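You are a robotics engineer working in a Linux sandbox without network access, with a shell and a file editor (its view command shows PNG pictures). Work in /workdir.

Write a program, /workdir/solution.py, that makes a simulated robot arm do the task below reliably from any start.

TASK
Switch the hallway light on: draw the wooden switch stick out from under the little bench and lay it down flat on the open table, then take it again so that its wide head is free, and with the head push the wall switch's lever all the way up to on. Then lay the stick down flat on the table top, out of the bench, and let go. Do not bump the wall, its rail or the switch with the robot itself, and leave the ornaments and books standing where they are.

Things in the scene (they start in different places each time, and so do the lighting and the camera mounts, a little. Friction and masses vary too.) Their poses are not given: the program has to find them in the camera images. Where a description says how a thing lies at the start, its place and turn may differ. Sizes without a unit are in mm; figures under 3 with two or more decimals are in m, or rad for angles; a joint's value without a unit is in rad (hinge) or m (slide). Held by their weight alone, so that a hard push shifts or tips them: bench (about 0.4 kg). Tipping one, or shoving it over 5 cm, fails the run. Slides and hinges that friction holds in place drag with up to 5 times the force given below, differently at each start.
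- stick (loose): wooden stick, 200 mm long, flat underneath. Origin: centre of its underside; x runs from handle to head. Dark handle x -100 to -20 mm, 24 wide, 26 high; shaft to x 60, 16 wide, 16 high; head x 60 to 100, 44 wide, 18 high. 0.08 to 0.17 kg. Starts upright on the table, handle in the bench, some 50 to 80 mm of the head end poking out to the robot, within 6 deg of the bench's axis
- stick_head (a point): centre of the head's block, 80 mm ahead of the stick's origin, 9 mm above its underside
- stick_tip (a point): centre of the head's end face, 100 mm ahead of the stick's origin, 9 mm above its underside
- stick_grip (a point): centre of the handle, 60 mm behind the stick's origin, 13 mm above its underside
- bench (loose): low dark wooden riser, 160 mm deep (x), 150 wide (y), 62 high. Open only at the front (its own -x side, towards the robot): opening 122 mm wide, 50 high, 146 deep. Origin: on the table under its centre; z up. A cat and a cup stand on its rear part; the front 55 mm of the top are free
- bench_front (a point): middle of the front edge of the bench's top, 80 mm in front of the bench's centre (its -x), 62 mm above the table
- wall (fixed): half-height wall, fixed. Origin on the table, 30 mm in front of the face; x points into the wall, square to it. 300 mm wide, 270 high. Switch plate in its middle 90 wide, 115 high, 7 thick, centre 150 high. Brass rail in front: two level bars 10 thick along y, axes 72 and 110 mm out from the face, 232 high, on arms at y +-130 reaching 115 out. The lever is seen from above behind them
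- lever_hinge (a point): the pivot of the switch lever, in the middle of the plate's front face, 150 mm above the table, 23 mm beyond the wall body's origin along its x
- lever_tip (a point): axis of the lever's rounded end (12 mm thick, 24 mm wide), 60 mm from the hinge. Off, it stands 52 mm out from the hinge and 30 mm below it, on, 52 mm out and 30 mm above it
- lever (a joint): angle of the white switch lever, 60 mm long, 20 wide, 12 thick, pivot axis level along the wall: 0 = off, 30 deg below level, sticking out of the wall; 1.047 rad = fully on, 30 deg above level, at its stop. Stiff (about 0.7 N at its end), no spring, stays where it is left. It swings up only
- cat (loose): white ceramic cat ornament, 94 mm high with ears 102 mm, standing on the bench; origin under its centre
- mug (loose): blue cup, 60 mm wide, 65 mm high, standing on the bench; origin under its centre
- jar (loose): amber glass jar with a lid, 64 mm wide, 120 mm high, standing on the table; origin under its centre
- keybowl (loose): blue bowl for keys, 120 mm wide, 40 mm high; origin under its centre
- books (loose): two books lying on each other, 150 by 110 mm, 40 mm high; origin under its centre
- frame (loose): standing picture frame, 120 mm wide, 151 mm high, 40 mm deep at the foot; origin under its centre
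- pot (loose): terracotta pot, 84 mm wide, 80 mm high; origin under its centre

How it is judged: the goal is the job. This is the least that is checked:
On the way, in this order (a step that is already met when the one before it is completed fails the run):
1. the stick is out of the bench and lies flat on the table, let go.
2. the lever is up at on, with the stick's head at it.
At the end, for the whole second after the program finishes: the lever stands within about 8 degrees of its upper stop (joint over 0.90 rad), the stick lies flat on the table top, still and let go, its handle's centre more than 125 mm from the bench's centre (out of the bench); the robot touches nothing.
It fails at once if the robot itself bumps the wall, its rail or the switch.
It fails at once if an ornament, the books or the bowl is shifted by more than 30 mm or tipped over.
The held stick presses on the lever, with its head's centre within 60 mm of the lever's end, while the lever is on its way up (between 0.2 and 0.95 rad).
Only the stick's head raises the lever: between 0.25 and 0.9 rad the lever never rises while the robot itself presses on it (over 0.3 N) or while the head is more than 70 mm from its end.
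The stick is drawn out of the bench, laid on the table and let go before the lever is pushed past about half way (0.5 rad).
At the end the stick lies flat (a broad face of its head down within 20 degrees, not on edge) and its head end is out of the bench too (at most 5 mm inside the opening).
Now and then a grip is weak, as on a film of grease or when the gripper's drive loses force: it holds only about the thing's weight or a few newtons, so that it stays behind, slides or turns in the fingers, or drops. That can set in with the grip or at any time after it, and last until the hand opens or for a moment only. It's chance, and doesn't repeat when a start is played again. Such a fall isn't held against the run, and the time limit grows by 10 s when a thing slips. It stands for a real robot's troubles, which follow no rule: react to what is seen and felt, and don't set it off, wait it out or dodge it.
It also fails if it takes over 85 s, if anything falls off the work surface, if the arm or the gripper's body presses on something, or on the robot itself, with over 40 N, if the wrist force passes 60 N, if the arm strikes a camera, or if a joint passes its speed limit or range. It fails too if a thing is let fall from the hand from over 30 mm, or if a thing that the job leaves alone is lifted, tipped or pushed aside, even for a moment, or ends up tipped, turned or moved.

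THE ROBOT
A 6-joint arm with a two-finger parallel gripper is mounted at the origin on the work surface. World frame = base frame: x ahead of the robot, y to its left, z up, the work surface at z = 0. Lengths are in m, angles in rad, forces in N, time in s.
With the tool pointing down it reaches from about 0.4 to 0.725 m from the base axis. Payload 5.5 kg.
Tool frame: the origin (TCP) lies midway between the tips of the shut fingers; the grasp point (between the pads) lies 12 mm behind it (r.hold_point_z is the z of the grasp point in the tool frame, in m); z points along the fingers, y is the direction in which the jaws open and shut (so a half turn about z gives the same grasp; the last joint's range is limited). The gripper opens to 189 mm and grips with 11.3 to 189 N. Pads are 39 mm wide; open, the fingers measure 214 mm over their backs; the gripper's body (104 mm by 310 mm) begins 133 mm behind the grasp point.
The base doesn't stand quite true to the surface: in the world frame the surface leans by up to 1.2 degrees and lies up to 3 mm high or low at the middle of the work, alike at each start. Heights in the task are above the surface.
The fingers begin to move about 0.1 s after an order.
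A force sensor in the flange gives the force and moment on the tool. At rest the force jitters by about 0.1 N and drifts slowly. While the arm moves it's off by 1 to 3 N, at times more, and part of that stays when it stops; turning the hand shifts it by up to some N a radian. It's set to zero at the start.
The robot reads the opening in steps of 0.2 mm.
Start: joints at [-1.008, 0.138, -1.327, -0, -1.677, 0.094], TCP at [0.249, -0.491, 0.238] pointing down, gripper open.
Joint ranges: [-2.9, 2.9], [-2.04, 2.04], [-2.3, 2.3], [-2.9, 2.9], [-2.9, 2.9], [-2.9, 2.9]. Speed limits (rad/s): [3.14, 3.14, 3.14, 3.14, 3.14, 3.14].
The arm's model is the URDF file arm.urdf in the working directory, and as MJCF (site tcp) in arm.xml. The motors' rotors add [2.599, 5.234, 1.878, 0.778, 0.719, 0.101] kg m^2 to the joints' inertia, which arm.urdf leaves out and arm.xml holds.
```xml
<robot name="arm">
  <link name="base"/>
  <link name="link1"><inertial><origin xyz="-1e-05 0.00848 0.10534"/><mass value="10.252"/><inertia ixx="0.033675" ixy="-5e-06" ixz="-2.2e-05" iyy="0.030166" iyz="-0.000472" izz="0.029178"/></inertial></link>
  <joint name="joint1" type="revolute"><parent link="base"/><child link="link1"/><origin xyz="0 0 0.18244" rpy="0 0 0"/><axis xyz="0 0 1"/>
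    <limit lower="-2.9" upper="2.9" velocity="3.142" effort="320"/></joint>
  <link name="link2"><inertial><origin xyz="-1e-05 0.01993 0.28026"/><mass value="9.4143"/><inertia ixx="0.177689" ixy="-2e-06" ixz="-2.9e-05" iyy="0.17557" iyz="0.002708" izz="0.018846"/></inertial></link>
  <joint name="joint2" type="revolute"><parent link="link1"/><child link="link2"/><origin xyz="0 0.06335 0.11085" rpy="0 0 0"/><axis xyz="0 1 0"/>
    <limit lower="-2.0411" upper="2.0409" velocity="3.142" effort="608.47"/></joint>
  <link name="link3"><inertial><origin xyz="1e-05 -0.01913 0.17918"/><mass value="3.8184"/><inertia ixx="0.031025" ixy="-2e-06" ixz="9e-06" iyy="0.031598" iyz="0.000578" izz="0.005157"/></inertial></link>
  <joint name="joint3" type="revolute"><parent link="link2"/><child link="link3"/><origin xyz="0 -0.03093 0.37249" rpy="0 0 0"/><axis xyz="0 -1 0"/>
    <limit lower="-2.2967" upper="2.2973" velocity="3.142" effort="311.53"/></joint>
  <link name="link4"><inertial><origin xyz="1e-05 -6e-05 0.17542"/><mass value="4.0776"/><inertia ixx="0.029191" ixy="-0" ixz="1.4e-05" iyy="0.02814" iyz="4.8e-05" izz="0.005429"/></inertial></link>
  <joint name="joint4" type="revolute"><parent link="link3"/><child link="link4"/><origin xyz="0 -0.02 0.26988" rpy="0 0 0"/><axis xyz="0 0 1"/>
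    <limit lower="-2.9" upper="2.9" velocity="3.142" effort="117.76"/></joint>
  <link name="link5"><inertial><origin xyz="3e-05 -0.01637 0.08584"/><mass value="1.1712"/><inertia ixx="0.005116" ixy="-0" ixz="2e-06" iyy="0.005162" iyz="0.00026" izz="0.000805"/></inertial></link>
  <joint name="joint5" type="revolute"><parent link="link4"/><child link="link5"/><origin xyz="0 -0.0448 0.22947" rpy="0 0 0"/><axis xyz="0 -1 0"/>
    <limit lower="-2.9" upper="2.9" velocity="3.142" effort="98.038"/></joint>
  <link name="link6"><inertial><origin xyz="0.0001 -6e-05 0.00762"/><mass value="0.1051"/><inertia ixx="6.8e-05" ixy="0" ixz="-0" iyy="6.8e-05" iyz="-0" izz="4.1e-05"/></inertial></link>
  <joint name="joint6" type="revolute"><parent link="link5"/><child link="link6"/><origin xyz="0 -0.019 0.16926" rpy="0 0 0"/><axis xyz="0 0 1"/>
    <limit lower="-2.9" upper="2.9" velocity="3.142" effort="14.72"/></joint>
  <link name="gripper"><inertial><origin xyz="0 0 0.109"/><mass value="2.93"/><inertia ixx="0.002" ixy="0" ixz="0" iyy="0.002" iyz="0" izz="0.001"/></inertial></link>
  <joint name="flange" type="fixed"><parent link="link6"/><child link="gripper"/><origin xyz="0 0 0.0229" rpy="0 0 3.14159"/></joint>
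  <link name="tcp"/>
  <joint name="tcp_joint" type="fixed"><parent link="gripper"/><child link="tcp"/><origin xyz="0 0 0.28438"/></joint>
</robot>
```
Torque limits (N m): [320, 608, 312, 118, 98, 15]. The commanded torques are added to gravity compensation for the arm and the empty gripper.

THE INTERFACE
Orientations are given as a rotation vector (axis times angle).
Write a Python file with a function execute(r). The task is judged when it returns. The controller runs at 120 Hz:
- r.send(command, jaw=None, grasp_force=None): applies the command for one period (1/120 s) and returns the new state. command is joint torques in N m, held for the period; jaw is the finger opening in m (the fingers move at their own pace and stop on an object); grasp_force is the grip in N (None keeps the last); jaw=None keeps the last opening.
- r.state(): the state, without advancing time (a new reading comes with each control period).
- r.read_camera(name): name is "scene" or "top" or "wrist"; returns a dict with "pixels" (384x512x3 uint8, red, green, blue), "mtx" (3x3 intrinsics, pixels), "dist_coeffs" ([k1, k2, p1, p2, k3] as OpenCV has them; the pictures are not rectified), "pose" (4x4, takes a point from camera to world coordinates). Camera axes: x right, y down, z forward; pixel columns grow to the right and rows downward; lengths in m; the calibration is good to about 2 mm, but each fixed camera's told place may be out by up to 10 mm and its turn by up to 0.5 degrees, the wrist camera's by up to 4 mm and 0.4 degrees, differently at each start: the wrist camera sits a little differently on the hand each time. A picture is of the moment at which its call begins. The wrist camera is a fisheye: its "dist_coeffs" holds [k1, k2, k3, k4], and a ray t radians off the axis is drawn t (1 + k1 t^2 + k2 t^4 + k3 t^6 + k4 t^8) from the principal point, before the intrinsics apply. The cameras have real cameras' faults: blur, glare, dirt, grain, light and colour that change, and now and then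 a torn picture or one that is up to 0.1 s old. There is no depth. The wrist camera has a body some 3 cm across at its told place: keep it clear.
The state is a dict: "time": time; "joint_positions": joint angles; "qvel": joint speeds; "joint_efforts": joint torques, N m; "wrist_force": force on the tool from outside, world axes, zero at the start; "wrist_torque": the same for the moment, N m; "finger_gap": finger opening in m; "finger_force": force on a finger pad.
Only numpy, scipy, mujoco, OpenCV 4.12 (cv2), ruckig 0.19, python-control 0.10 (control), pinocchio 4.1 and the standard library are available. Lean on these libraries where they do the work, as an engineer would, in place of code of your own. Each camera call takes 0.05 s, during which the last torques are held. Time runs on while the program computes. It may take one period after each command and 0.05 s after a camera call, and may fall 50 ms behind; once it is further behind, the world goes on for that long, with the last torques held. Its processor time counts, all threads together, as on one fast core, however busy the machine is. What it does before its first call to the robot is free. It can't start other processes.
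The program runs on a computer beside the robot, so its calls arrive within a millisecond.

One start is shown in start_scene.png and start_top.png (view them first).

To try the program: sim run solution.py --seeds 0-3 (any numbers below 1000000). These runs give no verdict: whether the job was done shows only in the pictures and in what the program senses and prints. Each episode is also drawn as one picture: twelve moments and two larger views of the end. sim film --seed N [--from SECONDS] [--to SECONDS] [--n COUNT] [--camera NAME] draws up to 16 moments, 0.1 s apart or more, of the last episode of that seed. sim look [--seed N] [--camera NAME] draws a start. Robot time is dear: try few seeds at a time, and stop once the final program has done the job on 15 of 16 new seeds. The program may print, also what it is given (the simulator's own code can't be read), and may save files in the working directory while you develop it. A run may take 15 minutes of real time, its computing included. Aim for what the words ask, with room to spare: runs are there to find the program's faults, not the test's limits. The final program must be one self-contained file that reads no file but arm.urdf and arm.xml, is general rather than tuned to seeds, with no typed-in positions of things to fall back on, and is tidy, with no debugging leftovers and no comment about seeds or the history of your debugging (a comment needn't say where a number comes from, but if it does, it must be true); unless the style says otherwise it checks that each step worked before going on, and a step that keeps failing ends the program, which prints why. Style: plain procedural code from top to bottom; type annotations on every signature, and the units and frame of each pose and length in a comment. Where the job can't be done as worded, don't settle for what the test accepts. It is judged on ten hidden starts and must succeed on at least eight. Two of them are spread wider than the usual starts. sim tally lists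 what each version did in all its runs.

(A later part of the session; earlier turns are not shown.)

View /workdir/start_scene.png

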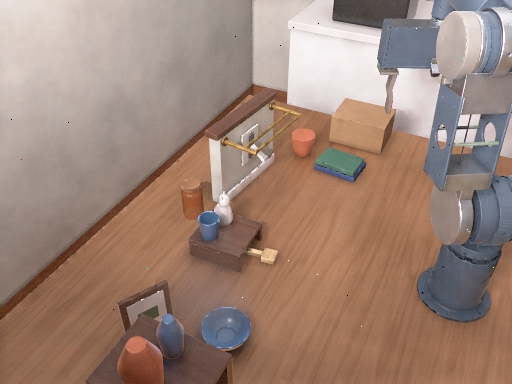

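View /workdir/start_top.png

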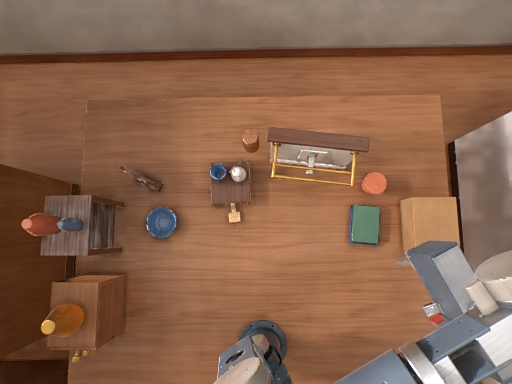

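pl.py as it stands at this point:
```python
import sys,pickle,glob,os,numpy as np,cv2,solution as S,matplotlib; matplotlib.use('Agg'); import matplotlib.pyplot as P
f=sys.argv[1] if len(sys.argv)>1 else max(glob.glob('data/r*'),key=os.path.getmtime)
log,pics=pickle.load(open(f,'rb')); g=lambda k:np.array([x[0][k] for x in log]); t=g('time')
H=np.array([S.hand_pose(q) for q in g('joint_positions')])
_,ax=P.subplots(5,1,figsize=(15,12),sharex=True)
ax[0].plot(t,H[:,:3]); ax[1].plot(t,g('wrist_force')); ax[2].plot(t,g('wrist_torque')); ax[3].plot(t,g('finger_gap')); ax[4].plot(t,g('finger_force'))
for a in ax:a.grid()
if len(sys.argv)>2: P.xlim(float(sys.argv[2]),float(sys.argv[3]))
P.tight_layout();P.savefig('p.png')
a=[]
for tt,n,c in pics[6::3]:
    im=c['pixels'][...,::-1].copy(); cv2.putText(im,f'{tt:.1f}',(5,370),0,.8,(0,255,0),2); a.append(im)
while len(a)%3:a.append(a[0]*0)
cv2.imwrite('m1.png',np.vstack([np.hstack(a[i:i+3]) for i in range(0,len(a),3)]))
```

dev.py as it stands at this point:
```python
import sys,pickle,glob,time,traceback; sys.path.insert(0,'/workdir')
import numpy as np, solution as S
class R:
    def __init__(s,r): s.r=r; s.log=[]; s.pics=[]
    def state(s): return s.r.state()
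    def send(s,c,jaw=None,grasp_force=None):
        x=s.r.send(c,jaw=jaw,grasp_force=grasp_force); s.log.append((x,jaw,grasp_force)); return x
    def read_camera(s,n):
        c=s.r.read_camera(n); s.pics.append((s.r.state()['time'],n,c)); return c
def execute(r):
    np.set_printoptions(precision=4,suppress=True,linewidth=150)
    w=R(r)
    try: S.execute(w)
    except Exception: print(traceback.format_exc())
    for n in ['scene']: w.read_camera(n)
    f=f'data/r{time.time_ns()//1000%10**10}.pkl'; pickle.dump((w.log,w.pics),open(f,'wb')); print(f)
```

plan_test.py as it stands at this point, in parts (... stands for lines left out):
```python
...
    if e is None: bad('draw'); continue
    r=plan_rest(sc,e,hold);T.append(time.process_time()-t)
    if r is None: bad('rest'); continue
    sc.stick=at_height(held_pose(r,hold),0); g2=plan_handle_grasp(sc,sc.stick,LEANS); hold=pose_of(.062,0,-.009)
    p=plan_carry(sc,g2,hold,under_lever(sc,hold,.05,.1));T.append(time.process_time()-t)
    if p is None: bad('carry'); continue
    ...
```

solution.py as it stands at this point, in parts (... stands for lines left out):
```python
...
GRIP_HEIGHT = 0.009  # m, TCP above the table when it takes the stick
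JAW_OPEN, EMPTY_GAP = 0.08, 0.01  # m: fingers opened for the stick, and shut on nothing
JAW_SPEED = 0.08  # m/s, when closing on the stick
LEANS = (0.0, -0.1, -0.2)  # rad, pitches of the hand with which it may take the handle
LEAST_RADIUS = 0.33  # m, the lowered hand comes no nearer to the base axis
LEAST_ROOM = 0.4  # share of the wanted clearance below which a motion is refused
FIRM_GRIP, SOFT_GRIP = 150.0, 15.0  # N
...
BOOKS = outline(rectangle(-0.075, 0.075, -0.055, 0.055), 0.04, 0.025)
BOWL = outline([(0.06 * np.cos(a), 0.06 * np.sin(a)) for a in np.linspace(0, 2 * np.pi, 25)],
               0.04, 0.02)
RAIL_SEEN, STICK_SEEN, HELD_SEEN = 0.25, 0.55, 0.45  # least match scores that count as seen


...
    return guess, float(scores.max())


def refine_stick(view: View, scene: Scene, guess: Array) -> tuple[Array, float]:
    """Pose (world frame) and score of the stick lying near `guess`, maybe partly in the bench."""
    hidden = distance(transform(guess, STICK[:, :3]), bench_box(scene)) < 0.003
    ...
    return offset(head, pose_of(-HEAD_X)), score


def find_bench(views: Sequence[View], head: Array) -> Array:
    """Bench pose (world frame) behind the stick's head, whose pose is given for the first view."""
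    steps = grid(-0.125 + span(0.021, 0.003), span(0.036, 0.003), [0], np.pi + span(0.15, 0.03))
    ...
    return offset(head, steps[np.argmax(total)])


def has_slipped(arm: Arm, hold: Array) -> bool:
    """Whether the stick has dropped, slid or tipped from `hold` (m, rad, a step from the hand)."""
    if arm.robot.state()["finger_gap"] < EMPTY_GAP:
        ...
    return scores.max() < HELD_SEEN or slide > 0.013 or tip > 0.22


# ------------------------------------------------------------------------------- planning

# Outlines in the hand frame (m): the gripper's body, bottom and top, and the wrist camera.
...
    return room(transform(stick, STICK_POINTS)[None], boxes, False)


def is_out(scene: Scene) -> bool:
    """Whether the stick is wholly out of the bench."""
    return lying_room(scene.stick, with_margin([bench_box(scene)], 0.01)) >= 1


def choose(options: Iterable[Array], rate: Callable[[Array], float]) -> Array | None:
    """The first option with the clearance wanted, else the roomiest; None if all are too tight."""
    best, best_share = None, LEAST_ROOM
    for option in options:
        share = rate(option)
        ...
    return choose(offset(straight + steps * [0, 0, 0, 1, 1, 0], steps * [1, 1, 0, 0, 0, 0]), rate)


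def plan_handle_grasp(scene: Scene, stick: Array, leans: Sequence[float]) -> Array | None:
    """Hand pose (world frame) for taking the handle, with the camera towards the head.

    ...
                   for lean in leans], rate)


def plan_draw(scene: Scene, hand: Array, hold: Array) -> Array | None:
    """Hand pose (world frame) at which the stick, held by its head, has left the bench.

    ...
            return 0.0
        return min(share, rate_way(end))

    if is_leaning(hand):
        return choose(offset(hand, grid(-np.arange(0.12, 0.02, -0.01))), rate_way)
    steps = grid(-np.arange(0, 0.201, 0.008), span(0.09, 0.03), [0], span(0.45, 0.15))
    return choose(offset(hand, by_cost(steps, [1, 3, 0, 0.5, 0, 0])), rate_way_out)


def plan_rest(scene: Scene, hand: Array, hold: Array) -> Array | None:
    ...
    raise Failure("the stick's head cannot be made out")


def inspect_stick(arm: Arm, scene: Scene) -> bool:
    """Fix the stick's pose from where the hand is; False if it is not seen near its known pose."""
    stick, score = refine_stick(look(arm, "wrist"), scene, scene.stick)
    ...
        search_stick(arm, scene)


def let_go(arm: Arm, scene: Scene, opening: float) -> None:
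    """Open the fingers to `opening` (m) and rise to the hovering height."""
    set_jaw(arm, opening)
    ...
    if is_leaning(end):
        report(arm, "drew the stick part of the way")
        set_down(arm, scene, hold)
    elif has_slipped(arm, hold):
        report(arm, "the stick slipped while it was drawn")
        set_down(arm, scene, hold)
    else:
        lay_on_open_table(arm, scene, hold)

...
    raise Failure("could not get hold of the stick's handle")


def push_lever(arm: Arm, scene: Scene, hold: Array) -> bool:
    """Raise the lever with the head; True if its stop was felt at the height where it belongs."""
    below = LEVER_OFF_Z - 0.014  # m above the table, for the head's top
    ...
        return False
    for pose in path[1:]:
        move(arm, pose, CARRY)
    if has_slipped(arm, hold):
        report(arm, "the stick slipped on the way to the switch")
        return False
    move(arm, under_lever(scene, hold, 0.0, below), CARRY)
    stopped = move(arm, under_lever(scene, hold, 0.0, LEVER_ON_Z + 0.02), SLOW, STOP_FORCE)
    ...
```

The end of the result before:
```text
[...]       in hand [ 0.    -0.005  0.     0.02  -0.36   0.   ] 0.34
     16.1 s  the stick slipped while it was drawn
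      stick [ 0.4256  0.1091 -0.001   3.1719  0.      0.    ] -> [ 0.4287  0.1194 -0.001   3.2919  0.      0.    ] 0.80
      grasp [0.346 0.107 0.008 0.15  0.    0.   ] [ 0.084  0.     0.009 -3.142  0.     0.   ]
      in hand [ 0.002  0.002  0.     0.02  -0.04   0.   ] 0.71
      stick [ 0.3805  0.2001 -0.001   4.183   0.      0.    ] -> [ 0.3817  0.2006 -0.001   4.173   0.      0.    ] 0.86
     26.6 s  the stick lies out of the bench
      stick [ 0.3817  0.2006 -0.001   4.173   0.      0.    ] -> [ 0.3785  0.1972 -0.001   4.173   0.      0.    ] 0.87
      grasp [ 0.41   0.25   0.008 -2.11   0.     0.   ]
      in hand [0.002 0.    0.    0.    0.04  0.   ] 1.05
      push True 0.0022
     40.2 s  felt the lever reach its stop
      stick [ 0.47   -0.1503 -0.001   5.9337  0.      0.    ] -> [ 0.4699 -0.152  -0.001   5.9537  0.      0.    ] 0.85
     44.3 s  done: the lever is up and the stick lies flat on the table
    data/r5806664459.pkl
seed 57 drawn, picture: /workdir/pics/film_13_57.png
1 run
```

```bash
cd /workdir; python3 pl.py data/r5742057281.pkl; cp m1.png m2.png; python3 pl.py data/r5806664459.pkl; sim film --seed 63 --from 11 --to 17 --n 12
```

View /workdir/m1.png

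View /workdir/p.png

View /workdir/m2.png

```text
picture: /workdir/pics/part_0_63.png
```

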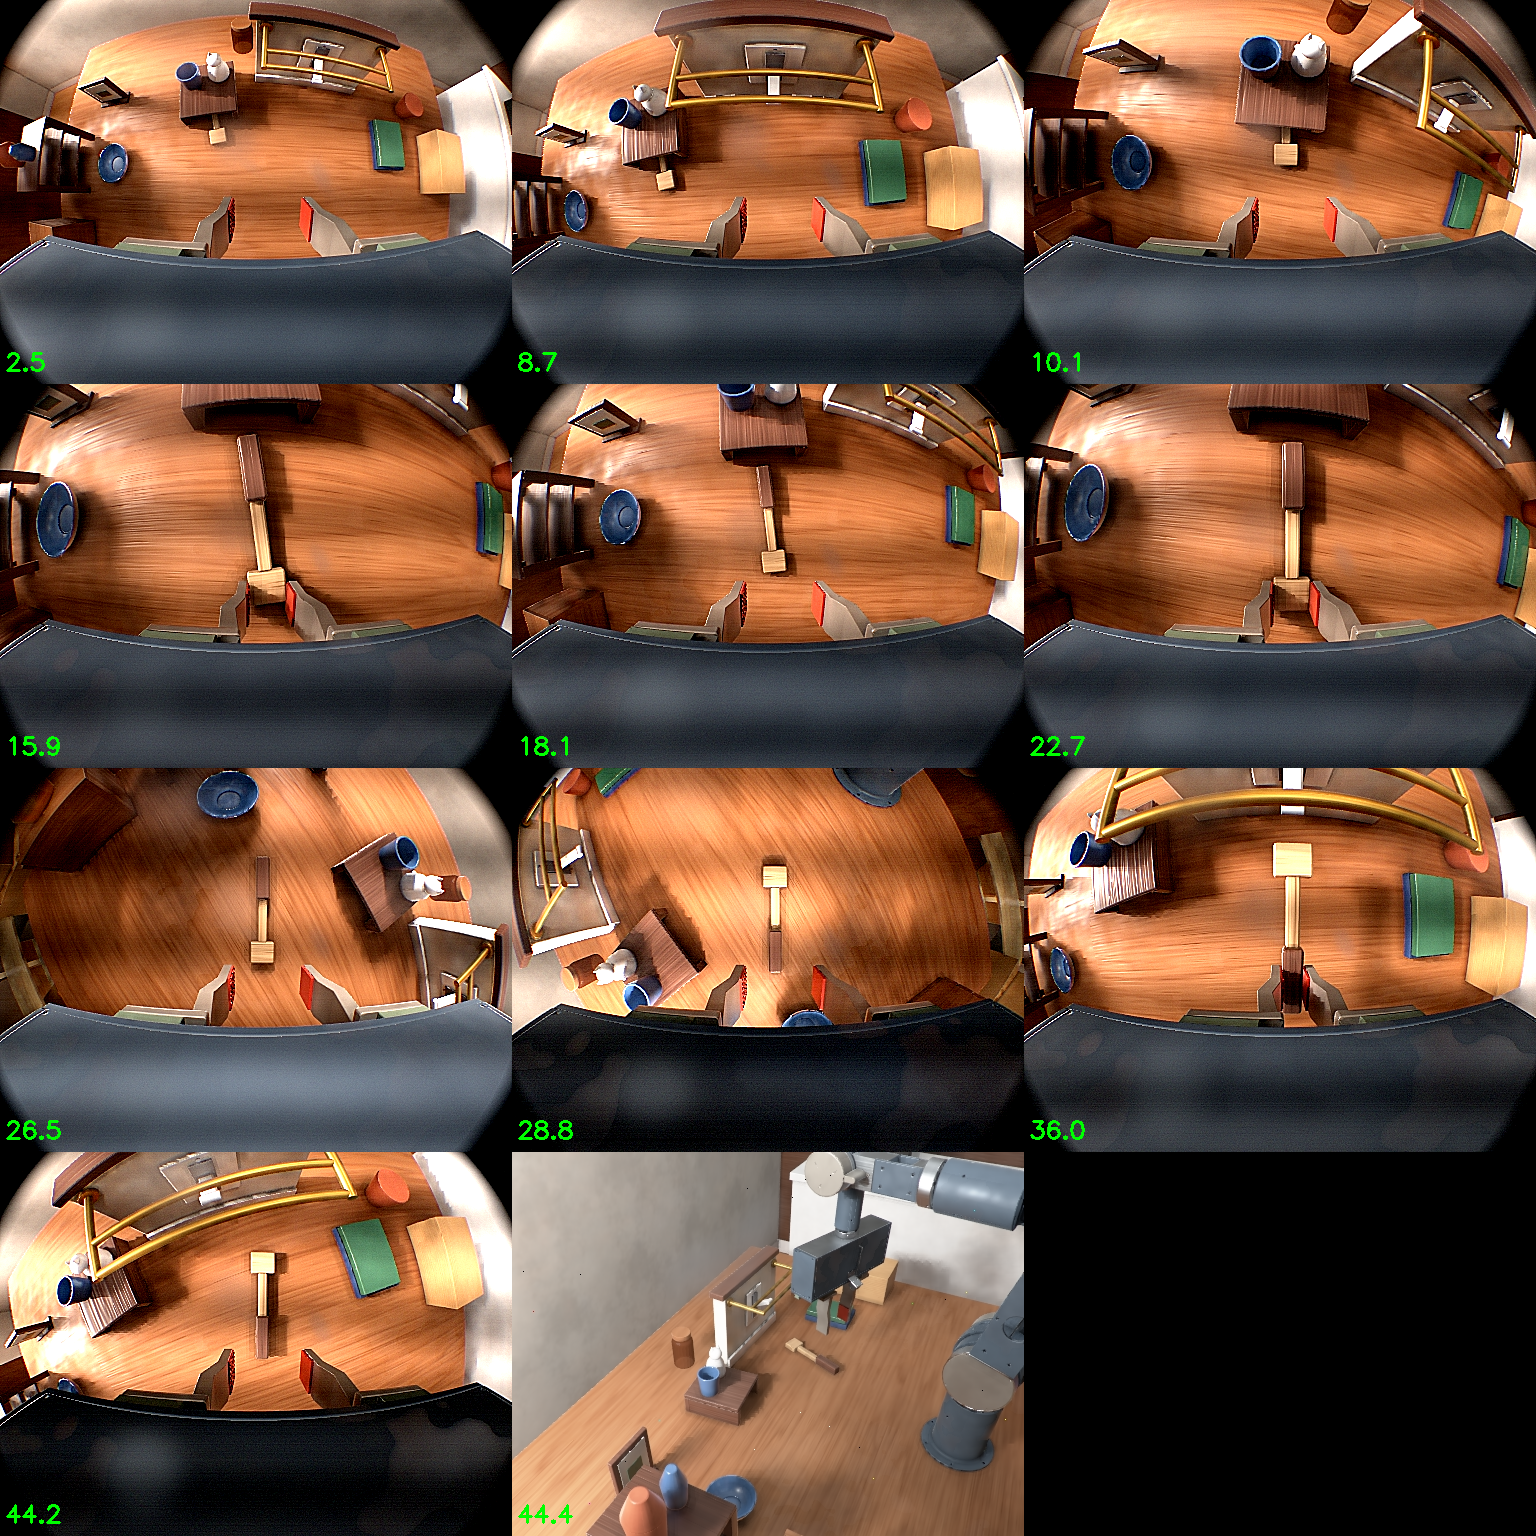

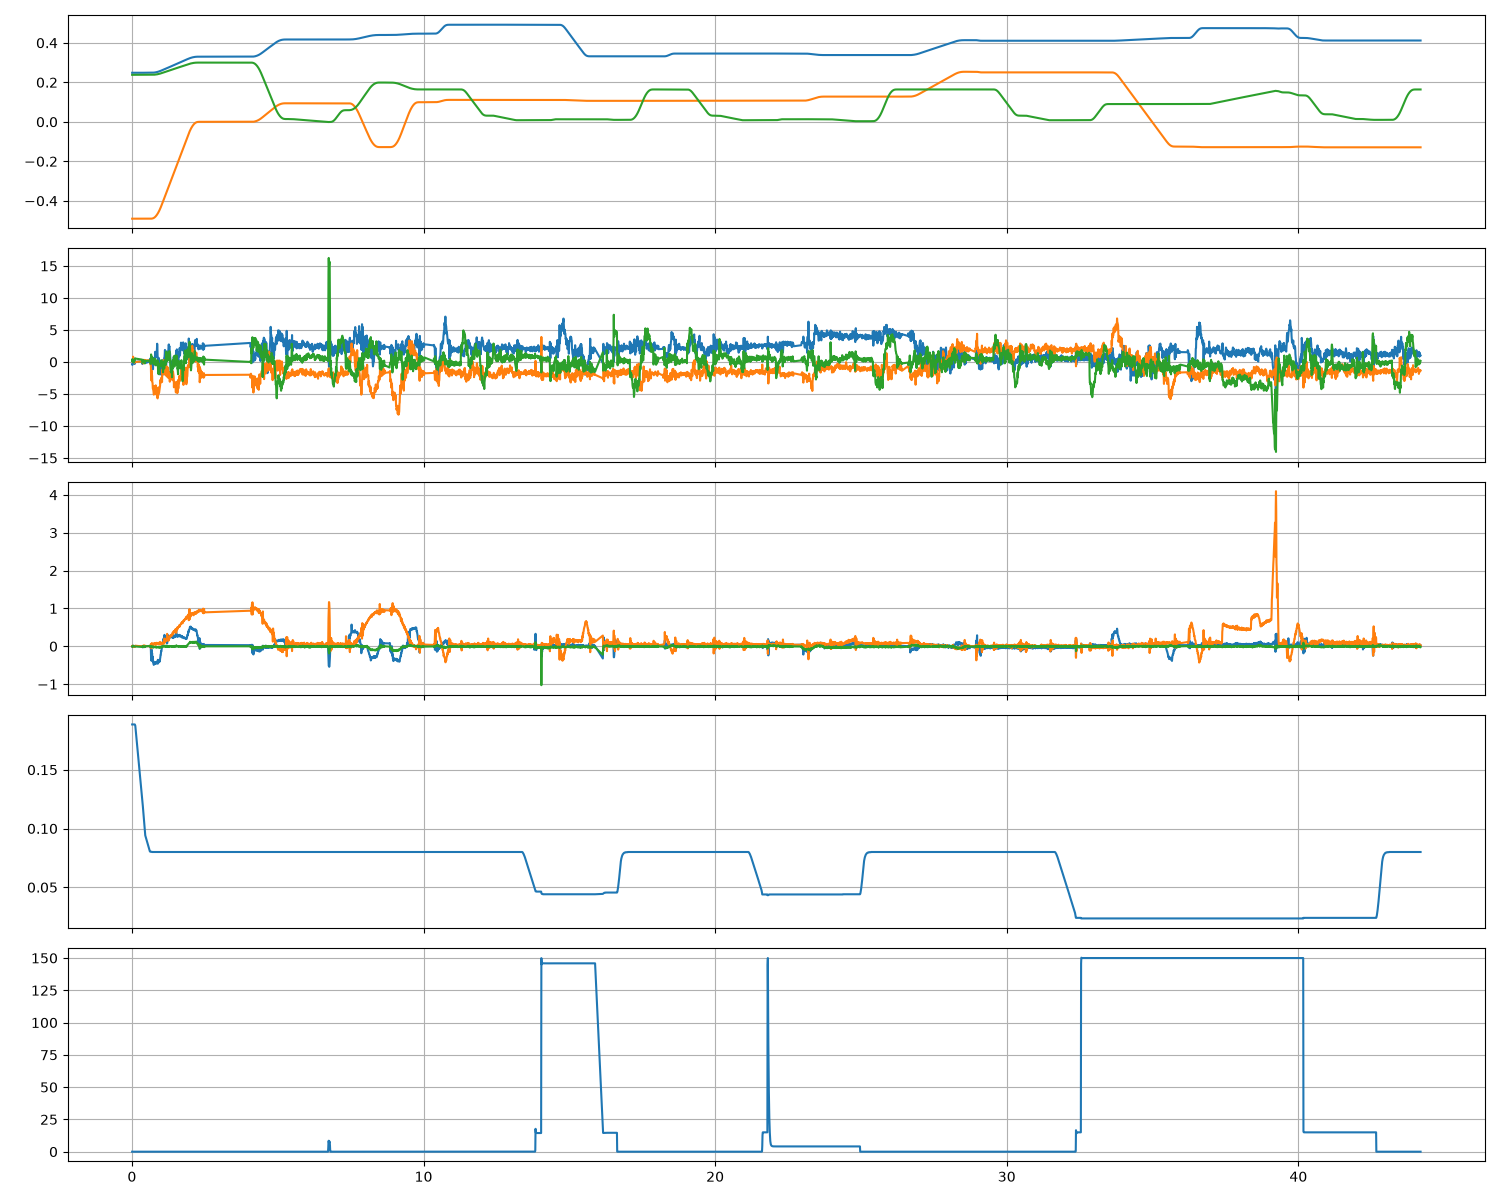

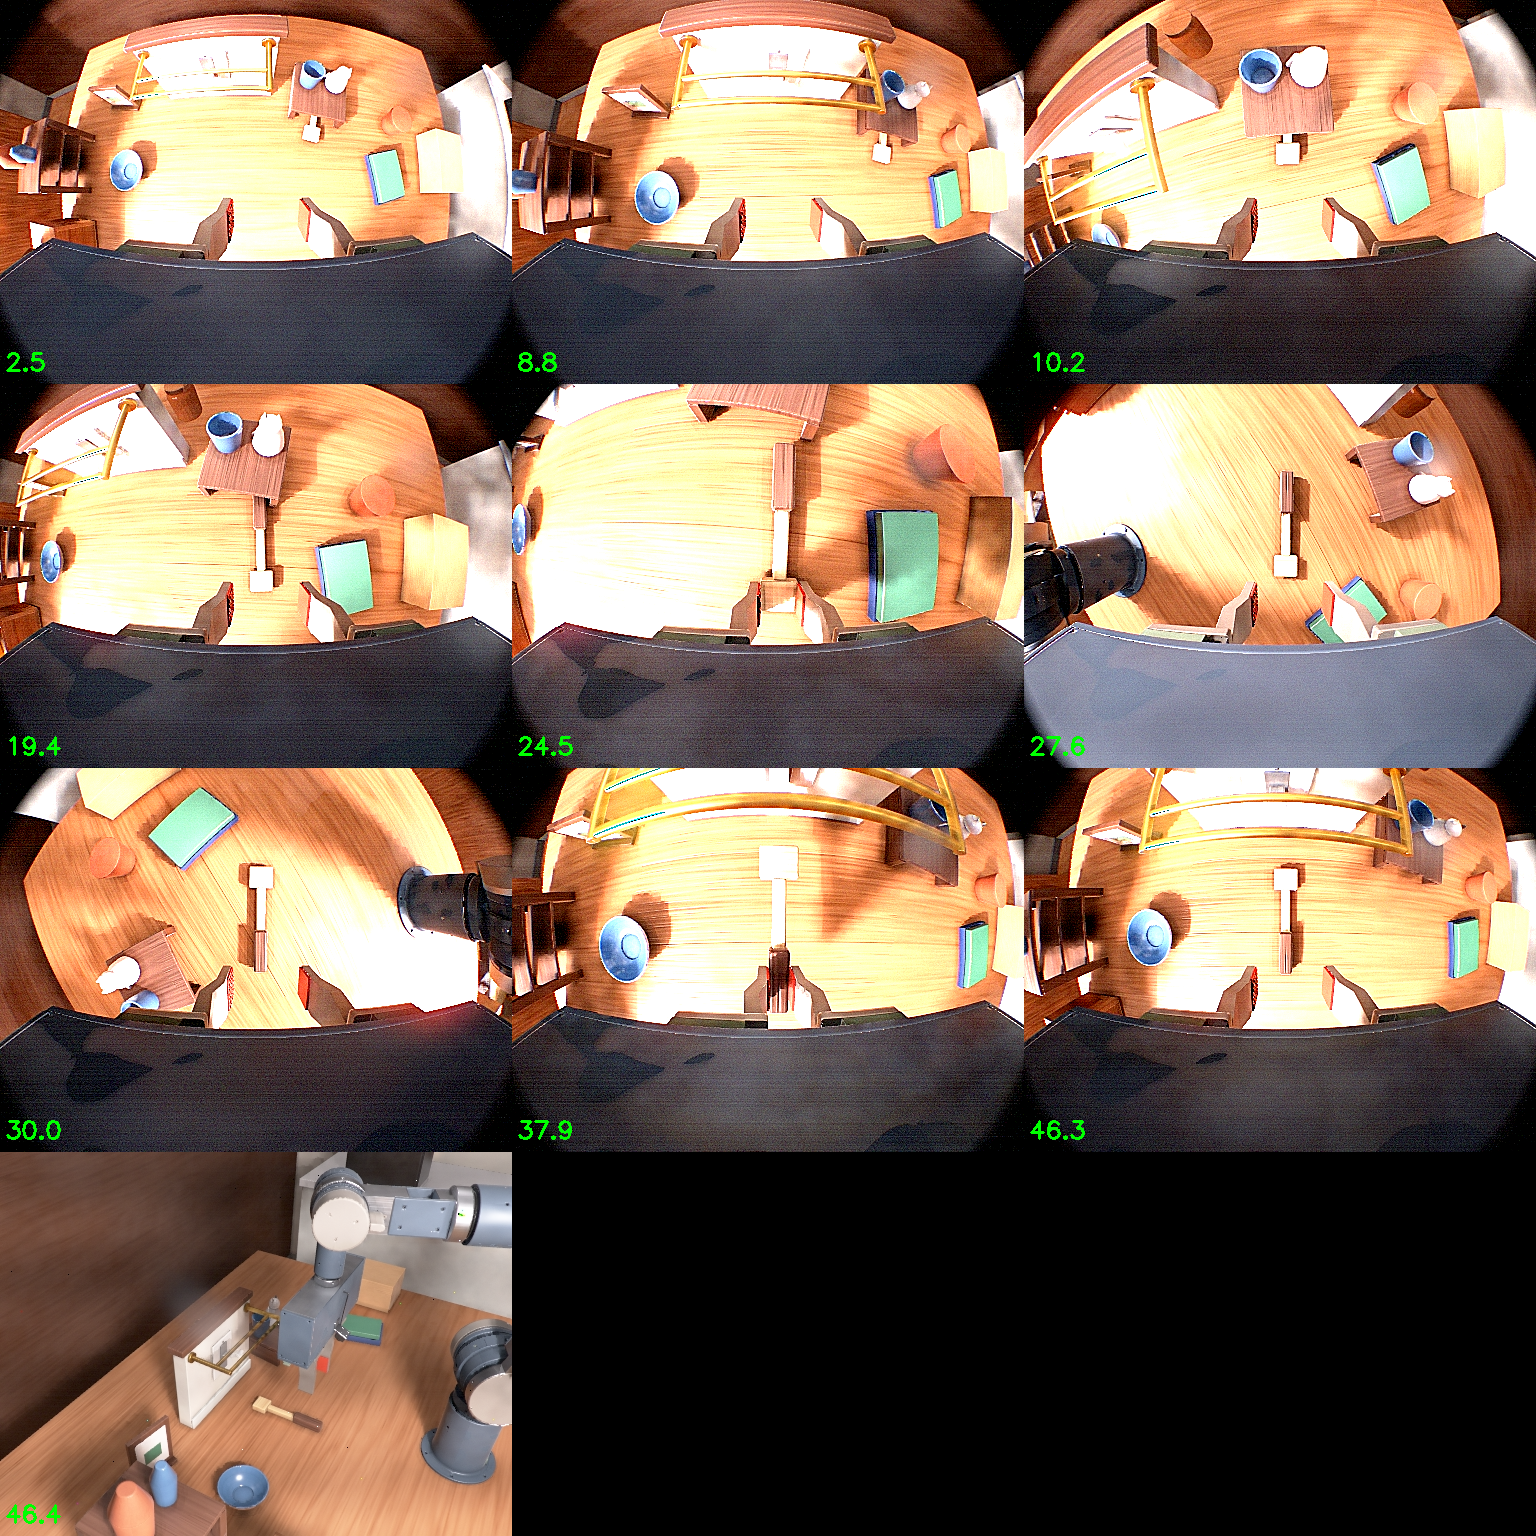

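```bash
cd /workdir; python3 - <<'E'
s=open('solution.py').read()
def between(a,b,new):
    global s
    i=s.index(a); j=s.index(b,i); s=s[:i]+new+s[j:]
between('def refine_stick','def find_bench','''def visible_stick(scene: Scene, stick: Array) -> Array:
    """Edge model (m, stick frame) of what the bench leaves in sight at a pose (world frame)."""
    hidden = distance(transform(stick, STICK[:, :3]), bench_box(scene)) < 0.003
    return STICK[~hidden | (STICK[:, 0] > 0.05)]


def refine_stick(view: View, scene: Scene, guess: Array) -> tuple[Array, float]:
    """Pose (world frame) and score of the level stick near `guess`."""
    model = shifted(visible_stick(scene, guess), (HEAD_X, 0, 0))
    head, score = refine(view, model, offset(guess, pose_of(HEAD_X)), 0.018, 0.2)
    return offset(head, pose_of(-HEAD_X)), score


''')
between('def has_slipped','# ------------------------------------------------------------------------------- planning','''def has_slipped(view: View, scene: Scene, stick: Array, grip_x: float) -> bool:
    """Whether the stick is seen to have slid or tipped from its pose (world frame) in the hand.

    It is held at grip_x (m, stick frame).
    """
    pivot = (grip_x, 0.0, 0.013)  # m, stick frame
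    steps = grid(span(0.036, 0.003), span(0.006, 0.003), [0], span(0.08, 0.04),
                 np.arange(-0.14, 0.85, 0.07))
    poses = offset(offset(stick, pose_of(*pivot)), steps)
    scores = match(view, shifted(visible_stick(scene, stick), pivot), matrices(poses), True)
    in_place = (np.abs(steps[:, 0]) < 0.01) & (np.abs(steps[:, 4]) < 0.15)
    print(f"  in hand {np.round(steps[np.argmax(scores)], 3)} {scores.max():.2f} {scores[in_place].max():.2f}")
    return scores.max() > scores[in_place].max() + 0.05


''')
between('def is_out','def choose','''def is_out(scene: Scene) -> bool:
    """Whether the stick lies well clear of the bench."""
    handle = offset(scene.stick, pose_of(HANDLE_X))
    return (lying_room(scene.stick, with_margin([bench_box(scene)], 0.02)) >= 1
            and np.linalg.norm(handle[:2] - scene.bench[:2]) > 0.14)


''')
between('def inspect_stick','def let_go','''def search_stick(arm: Arm, scene: Scene) -> Array:
    """Pose (world frame) of the stick, looked for all over the table."""
    for aside in (0.0, 0.12, -0.12):
        travel(arm, scene, SURVEY + pose_of(y=aside))
        views = [look(arm, "wrist"), look(arm, "scene")]
        head = search(views, HEAD, np.arange(0.22, 0.7, 0.006), span(0.42, 0.006),
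                      scene.table_z, np.arange(0, 2 * np.pi, np.pi / 12))
        fits = [refine_stick(views[0], scene, offset(head + pose_of(yaw=turn), pose_of(-HEAD_X)))
                for turn in np.arange(4) * np.pi / 2]
        stick, score = fits[np.argmax([score for _, score in fits])]
        print(f"  search {np.round(stick, 4)} {[round(s, 2) for _, s in fits]}")
        if score > STICK_SEEN:
            return stick
    raise Failure("the stick is not seen lying flat anywhere on the table")


def find_stick(arm: Arm, scene: Scene) -> None:
    """Fix the pose of the stick that the hand has just left lying."""
    stick, score = refine_stick(look(arm, "wrist"), scene, at_height(scene.stick, scene.table_z))
    print(f"  stick {np.round(scene.stick, 4)} -> {np.round(stick, 4)} {score:.2f}")
    if score < STICK_SEEN:
        report(arm, "the stick is not where it was expected; searching")
        stick = search_stick(arm, scene)
    scene.stick = stick


def has_stick(arm: Arm) -> bool:
    """Whether there is something between the closed fingers."""
    return arm.robot.state()["finger_gap"] > EMPTY_GAP


def grips_firmly(arm: Arm) -> bool:
    """Whether the fingers press on something with about the force ordered."""
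    return has_stick(arm) and arm.robot.state()["finger_force"] > arm.grip / 2


def see_hold(arm: Arm, scene: Scene, view: View, hold: Array) -> Array:
    """The hold (m, rad, a step from the hand to the stick) as seen, or as given if unclear."""
    stick, score = refine_stick(view, scene, held_pose(arm.pose, hold))
    print(f"  hold {np.round(hold, 4)} -> {np.round(relative(arm.pose, stick), 4)} {score:.2f}")
    return relative(arm.pose, stick) if score > STICK_SEEN else hold


def check_hold(arm: Arm, scene: Scene, hold: Array, grip_x: float) -> Array | None:
    """The hold (m, rad) as now seen; None if the grip at grip_x (m, stick frame) has given way."""
    view = look(arm, "wrist")
    if not grips_firmly(arm) or has_slipped(view, scene, held_pose(arm.pose, hold), grip_x):
        report(arm, "the grip on the stick has given way")
        return None
    return see_hold(arm, scene, view, hold)


''')
between('def take(','def push_lever','''def close_on(arm: Arm, opening: float, width: float) -> bool:
    """Close from `opening` on a part `width` wide (m), anew if the grip is weak; True if firm."""
    for _ in range(ATTEMPTS):
        arm.grip = SOFT_GRIP
        for gap in np.arange(set_jaw(arm, opening), width, -JAW_SPEED * DT):
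            arm.jaw = gap
            wait(arm, DT)
        set_jaw(arm, 0.0)
        arm.grip = FIRM_GRIP
        wait(arm, 0.3)
        if abs(arm.robot.state()["finger_gap"] - width) > 0.007:
            return False
        if grips_firmly(arm):
            return True
        report(arm, "the grip is weak; gripping anew")
    return False


def take(arm: Arm, scene: Scene, grasp: Array, opening: float,
         grip_x: float, width: float) -> Array | None:
    """Grip the stick at grip_x (m, stick frame), where it is `width` (m) wide.

    The hand comes down to `grasp` (world frame) with the fingers at `opening` (m).
    Returns the hold, the step (m, rad) from the hand to the stick, or None after a miss.
    """
    arm.jaw = opening
    travel(arm, scene, descent(scene, grasp)[0])
    move(arm, grasp + pose_of(z=0.023), CARRY)
    blocked = move(arm, grasp, SLOW, 2 * TOUCH_FORCE)
    if blocked or not close_on(arm, opening, width):
        report(arm, "missed the stick")
        let_go(arm, scene, opening)
        return None
    # The closing fingers centre the part, and turn it some of the way into line with them.
    part = relative(arm.pose, offset(scene.stick, pose_of(grip_x)))
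    part[1], part[3] = 0.0, (part[3] + np.pi * np.round(part[3] / np.pi)) / 2
    return see_hold(arm, scene, look(arm, "wrist"), offset(part, pose_of(-grip_x)))


def set_down(arm: Arm, scene: Scene, hold: Array) -> None:
    """Lower the stick onto the table where it is and let go."""
    flat = at_height(arm.pose, scene.table_z - hold[2])
    arm.grip = SOFT_GRIP
    if has_stick(arm):
        if arm.pose[2] > flat[2] + 0.012:
            move(arm, flat + pose_of(z=0.006), SLOW, 2 * STOP_FORCE)
        move(arm, flat - pose_of(z=0.005), CREEP, TOUCH_FORCE)
    scene.stick = held_pose(arm.pose, hold)
    let_go(arm, scene, JAW_OPEN)


def lay_on_open_table(arm: Arm, scene: Scene, hold: Array) -> None:
    """Carry the stick, if the hand still has it, to open table, lay it flat and let go."""
    if has_stick(arm):
        end = plan_rest(scene, arm.pose, hold)
        if end is None:
            raise Failure("no open place on the table for the stick")
        if end[2] < arm.pose[2] - 0.01:
            arm.grip = SOFT_GRIP  # lets a stick that has tipped in the fingers pivot flat again
        move(arm, end, CARRY)
    set_down(arm, scene, hold)


def draw_out(arm: Arm, scene: Scene) -> None:
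    """Try once to take the head, draw the stick clear of the bench and lay it on open table."""
    grasp = plan_head_grasp(scene)
    if grasp is None:
        raise Failure("the hand has no room to take the stick's head")
    print("  grasp", np.round(grasp, 3), np.round(relative(scene.stick, grasp), 3))
    hold = take(arm, scene, grasp, head_opening(scene, grasp), HEAD_X, HEAD_WIDTH)
    if hold is None:
        return
    move(arm, arm.pose + pose_of(z=0.005), SLOW)
    end = plan_draw(scene, arm.pose, hold)
    if end is None:
        set_down(arm, scene, hold)
        raise Failure("no clear way to draw the stick out")
    move(arm, end, CARRY)
    seen = None if is_leaning(end) else check_hold(arm, scene, hold, HEAD_X)
    if seen is not None and lying_room(held_pose(end, seen), [bench_box(scene)]) > LEAST_ROOM:
        lay_on_open_table(arm, scene, seen)
    else:
        set_down(arm, scene, hold)


def take_by_handle(arm: Arm, scene: Scene) -> Array:
    """Get the stick by its handle, first moving it to open table if need be; returns the hold."""
    for _ in range(2 * ATTEMPTS):
        grasp = plan_handle_grasp(scene) if is_out(scene) else None
        if grasp is None:
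            draw_out(arm, scene)
        else:
            report(arm, "the stick lies out of the bench; taking its handle")
            print("  grasp", np.round(grasp, 3))
            hold = take(arm, scene, grasp, JAW_OPEN, HANDLE_X, HANDLE_WIDTH)
            if hold is not None:
                return hold
        find_stick(arm, scene)
    raise Failure("could not get hold of the stick's handle")


''')
s=s.replace('''    if has_slipped(arm, hold):
        report(arm, "the stick slipped on the way to the switch")
        return False
''','''    if check_hold(arm, scene, hold, HANDLE_X) is None:
        return False
''')
between('def plan_handle_grasp','def plan_draw','''def plan_handle_grasp(scene: Scene) -> Array | None:
    """Hand pose (world frame) for taking the handle, with the camera towards the head.

    Close to the wall the hand leans back, to keep the camera off the rail.
    """
    def rate(grasp: Array) -> float:
        return hand_room(scene, descent(scene, grasp), JAW_OPEN)

    return choose([unwind(offset(scene.stick, pose_of(HANDLE_X, 0, GRIP_HEIGHT, pitch=lean)))
                   for lean in (0.0, -0.1, -0.2)], rate)


''')
s=s.replace("LEANS = (0.0, -0.1, -0.2)  # rad, pitches of the hand with which it may take the handle\n","")
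s=s.replace("RAIL_SEEN, STICK_SEEN, HELD_SEEN = 0.25, 0.55, 0.45","RAIL_SEEN, STICK_SEEN = 0.25, 0.55")
s=s.replace('''    if is_leaning(hand):
        return choose(offset(hand, grid(-np.arange(0.12, 0.02, -0.01))), rate_way)
    steps = grid(-np.arange(0, 0.201, 0.008), span(0.09, 0.03), [0], span(0.45, 0.15))
    return choose(offset(hand, by_cost(steps, [1, 3, 0, 0.5, 0, 0])), rate_way_out)
''','''    along = pose_of(yaw=hold[3] - np.pi)  # turns the hand's heading to that of the stick's axis
    if is_leaning(hand):
        steps = grid(-np.arange(0.12, 0.02, -0.01), [0, -0.015, 0.015])
        return choose(offset(hand + along, steps) - along, rate_way)
    steps = grid(-np.arange(0, 0.201, 0.008), span(0.09, 0.015), [0], span(0.45, 0.15))
    steps = by_cost(steps, [1, 3, 0, 0.5, 0, 0])
    return choose(offset(hand + along, steps) - along, rate_way_out)
''')
open('solution.py','w').write(s)
E
sed -i 's/plan_handle_grasp(sc,sc.stick,LEANS)/plan_handle_grasp(sc)/' plan_test.py
export OMP_NUM_THREADS=1 OPENBLAS_NUM_THREADS=1; python3 plan_test.py 1 200 | tail -5; sim run dev.py --seeds 57; sim run dev.py --seeds 5;  sim run dev.py --seeds 0
```

```text
lean -0.12 -0.15 0.023
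rest wall [ 0.595  0.179  0.    -0.128] head [ 0.545 -0.112  0.     3.328] corner [-0.02   0.174]
{'rest': 1} 200
rail gap [0.021 0.022 0.022 0.022 0.022 0.022 0.022 0.023 0.023 0.023 0.023 0.023 0.023 0.023 0.024]
via 0.7185929648241206 time max [0.52  0.133 0.121 0.305 0.043] [0.016 0.02  0.029 0.06  0.025]
seed 57: ran (40.09 s, 1.78 s of it while the program computed)
  peaks (forces smoothed over 0.04 s; joint_speed as a share of its limit): {'wrist_N': 12.98, 'joint_speed': 0.7}
  printed:
      wall [ 0.6494 -0.1395 -0.001  -0.055   0.      0.    ] -> [ 0.6504 -0.1391 -0.001  -0.065   0.      0.    ] 0.40
      head [ 0.5839  0.1261 -0.001   3.3366  0.      0.    ] -> [ 0.5847  0.1268 -0.001   3.3366  0.      0.    ] 1.20
     10.2 s  found the wall, the bench and the stick
      bench [-0.051 -0.005  0.    -3.052  0.     0.   ] -0.0010153520749663913 [ 0.5  -0.39] [0.44 0.43]
      grasp [ 0.497  0.111  0.008 -0.005  0.     0.   ] [ 0.089 -0.002  0.009 -3.342  0.     0.   ]
     14.4 s  the grip is weak; gripping anew
      hold [ 0.0885  0.008  -0.0092  3.2414  0.0003  0.0003] -> [ 0.0997 -0.004  -0.0092  3.0764  0.0003  0.0003] 0.61
      in hand [ 0.    0.    0.    0.04 -0.07  0.  ] 0.53 0.53
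      hold [ 0.0997 -0.004  -0.0092  3.0764  0.0003  0.0003] -> [ 0.0998  0.0001 -0.0092  3.1464  0.      0.0005] 0.72
      stick [ 0.3803  0.2002  0.0009  4.1833 -0.     -0.    ] -> [ 0.3805  0.1989 -0.001   4.1733  0.      0.    ] 0.89
     21.1 s  the stick lies out of the bench; taking its handle
      grasp [ 0.412  0.252  0.008 -2.11   0.     0.   ]
      hold [ 0.062  -0.     -0.0092  6.2831 -0.     -0.0004] -> [ 0.0655 -0.0006 -0.0092  6.2781 -0.     -0.0004] 0.83
      in hand [0.003 0.    0.    0.    0.07  0.   ] 0.59 0.59
      hold [ 0.0655 -0.0006 -0.0092  6.2781 -0.     -0.0004] -> [ 0.067   0.0004 -0.0092  6.2781 -0.0005  0.0004] 0.87
      push True 0.0028
     34.5 s  felt the lever reach its stop
      stick [ 0.47   -0.1503  0.0011  5.9338 -0.     -0.    ] -> [ 0.4708 -0.1496 -0.001   5.9288  0.      0.    ] 0.84
     38.7 s  done: the lever is up and the stick lies flat on the table
    data/r6002447616.pkl
seed 57 drawn, picture: /workdir/pics/film_14_57.png
1 run
seed 5: ran (39.23 s, 1.82 s of it while the program computed)
  peaks (forces smoothed over 0.04 s; joint_speed as a share of its limit): {'wrist_N': 12.4, 'joint_speed': 0.7}
  printed:
      wall [ 0.6495  0.222  -0.0003  0.01    0.      0.    ] -> [ 0.6475  0.2235 -0.0003  0.      0.      0.    ] 0.35
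      head [ 0.5982 -0.104  -0.0003  2.9216  0.      0.    ] -> [ 0.5987 -0.104  -0.0003  2.9416  0.      0.    ] 1.12
     10.5 s  found the wall, the bench and the stick
      bench [-0.036  0.005  0.    -3.112  0.     0.   ] -0.0002903790291131081 [ 0.49 -0.44] [0.445 0.44 ]
      grasp [ 0.516 -0.087  0.009 -0.2    0.     0.   ] [ 0.084  0.     0.009 -3.142  0.     0.   ]
      hold [ 0.0839 -0.     -0.0092  3.1415  0.0002  0.0002] -> [ 0.0871 -0.0051 -0.0092  3.0715  0.0002  0.0002] 0.45
      in hand [-0.003  0.     0.    -0.04  -0.14   0.   ] 0.44 0.44
      hold [ 0.0839 -0.     -0.0092  3.1415  0.0002  0.0002] -> [ 0.0874 -0.0018 -0.0092  3.1065 -0.0001  0.0003] 0.57
      stick [ 0.3798 -0.1501  0.0018  1.7503 -0.     -0.    ] -> [ 0.3797 -0.1475 -0.0003  1.7853  0.      0.    ] 0.99
     19.7 s  the stick lies out of the bench; taking its handle
      grasp [ 0.393 -0.208  0.009  1.785  0.     0.   ]
      hold [ 0.0621 -0.     -0.0091 -0.0001 -0.0003 -0.    ] -> [ 0.0681 -0.0017 -0.0091 -0.0101 -0.0003 -0.    ] 0.83
      in hand [0.003 0.    0.    0.    0.07  0.   ] 0.75 0.75
      hold [ 0.0681 -0.0017 -0.0091 -0.0101 -0.0003 -0.    ] -> [ 0.0691 -0.0012 -0.0091 -0.0101 -0.0003  0.0006] 0.94
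      push True 0.0007
     33.3 s  felt the lever reach its stop
      stick [ 0.4701  0.1999 -0.0021  0.0002 -0.     -0.    ] -> [ 0.4716  0.1992 -0.0003  0.0152  0.      0.    ] 0.92
     37.8 s  done: the lever is up and the stick lies flat on the table
    data/r6046216689.pkl
seed 5 drawn, picture: /workdir/pics/film_15_5.png
1 run
seed 0: ran (38.63 s, 1.85 s of it while the program computed)
  peaks (forces smoothed over 0.04 s; joint_speed as a share of its limit): {'wrist_N': 12.23, 'joint_speed': 0.7}
  printed:
      wall [ 0.6426 -0.1483 -0.0017 -0.22    0.      0.    ] -> [ 0.6483 -0.1506 -0.0017 -0.23    0.      0.    ] 0.37
      head [ 0.5961  0.2462 -0.0017  3.4266  0.      0.    ] -> [ 0.5977  0.2494 -0.0017  3.4466  0.      0.    ] 1.01
     10.8 s  found the wall, the bench and the stick
      bench [-0.037  0.012  0.    -3.052  0.     0.   ] -0.0016595410028009128 [ 0.45 -0.4 ] [0.42 0.4 ]
      grasp [0.518 0.224 0.007 0.305 0.    0.   ] [ 0.084  0.     0.009 -3.142  0.     0.   ]
      hold [ 0.0839 -0.     -0.0092  3.1415  0.0003  0.0003] -> [ 0.0867  0.0028 -0.0092  3.2015  0.0003  0.0003] 0.44
      in hand [0. 0. 0. 0. 0. 0.] 0.43 0.43
      hold [ 0.0839 -0.     -0.0092  3.1415  0.0003  0.0003] -> [ 0.0834 -0.0012 -0.0092  3.1515  0.0008  0.0002] 0.69
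      stick [ 0.3806  0.2     0.0021  4.1825 -0.     -0.    ] -> [ 0.3812  0.2013 -0.0017  4.1725  0.      0.    ] 0.91
     19.8 s  the stick lies out of the bench; taking its handle
      grasp [ 0.413  0.255  0.007 -2.111  0.     0.   ]
      hold [ 0.062  -0.     -0.0092  6.2831 -0.     -0.0004] -> [ 0.0575 -0.001  -0.0092  6.2831 -0.     -0.0004] 0.84
      in hand [0.003 0.    0.    0.    0.07  0.   ] 0.52 0.52
      hold [ 0.0575 -0.001  -0.0092  6.2831 -0.     -0.0004] -> [ 0.0575 -0.0009 -0.0092  6.2881 -0.0003  0.0004] 0.66
      push True 0.0026
     33.0 s  felt the lever reach its stop
      stick [ 0.47   -0.1002  0.0003  6.2837 -0.     -0.    ] -> [ 0.4705 -0.1    -0.0017  6.2937  0.      0.    ] 0.84
     37.2 s  done: the lever is up and the stick lies flat on the table
    data/r6092163115.pkl
seed 0 drawn, picture: /workdir/pics/film_16_0.png
1 run
```

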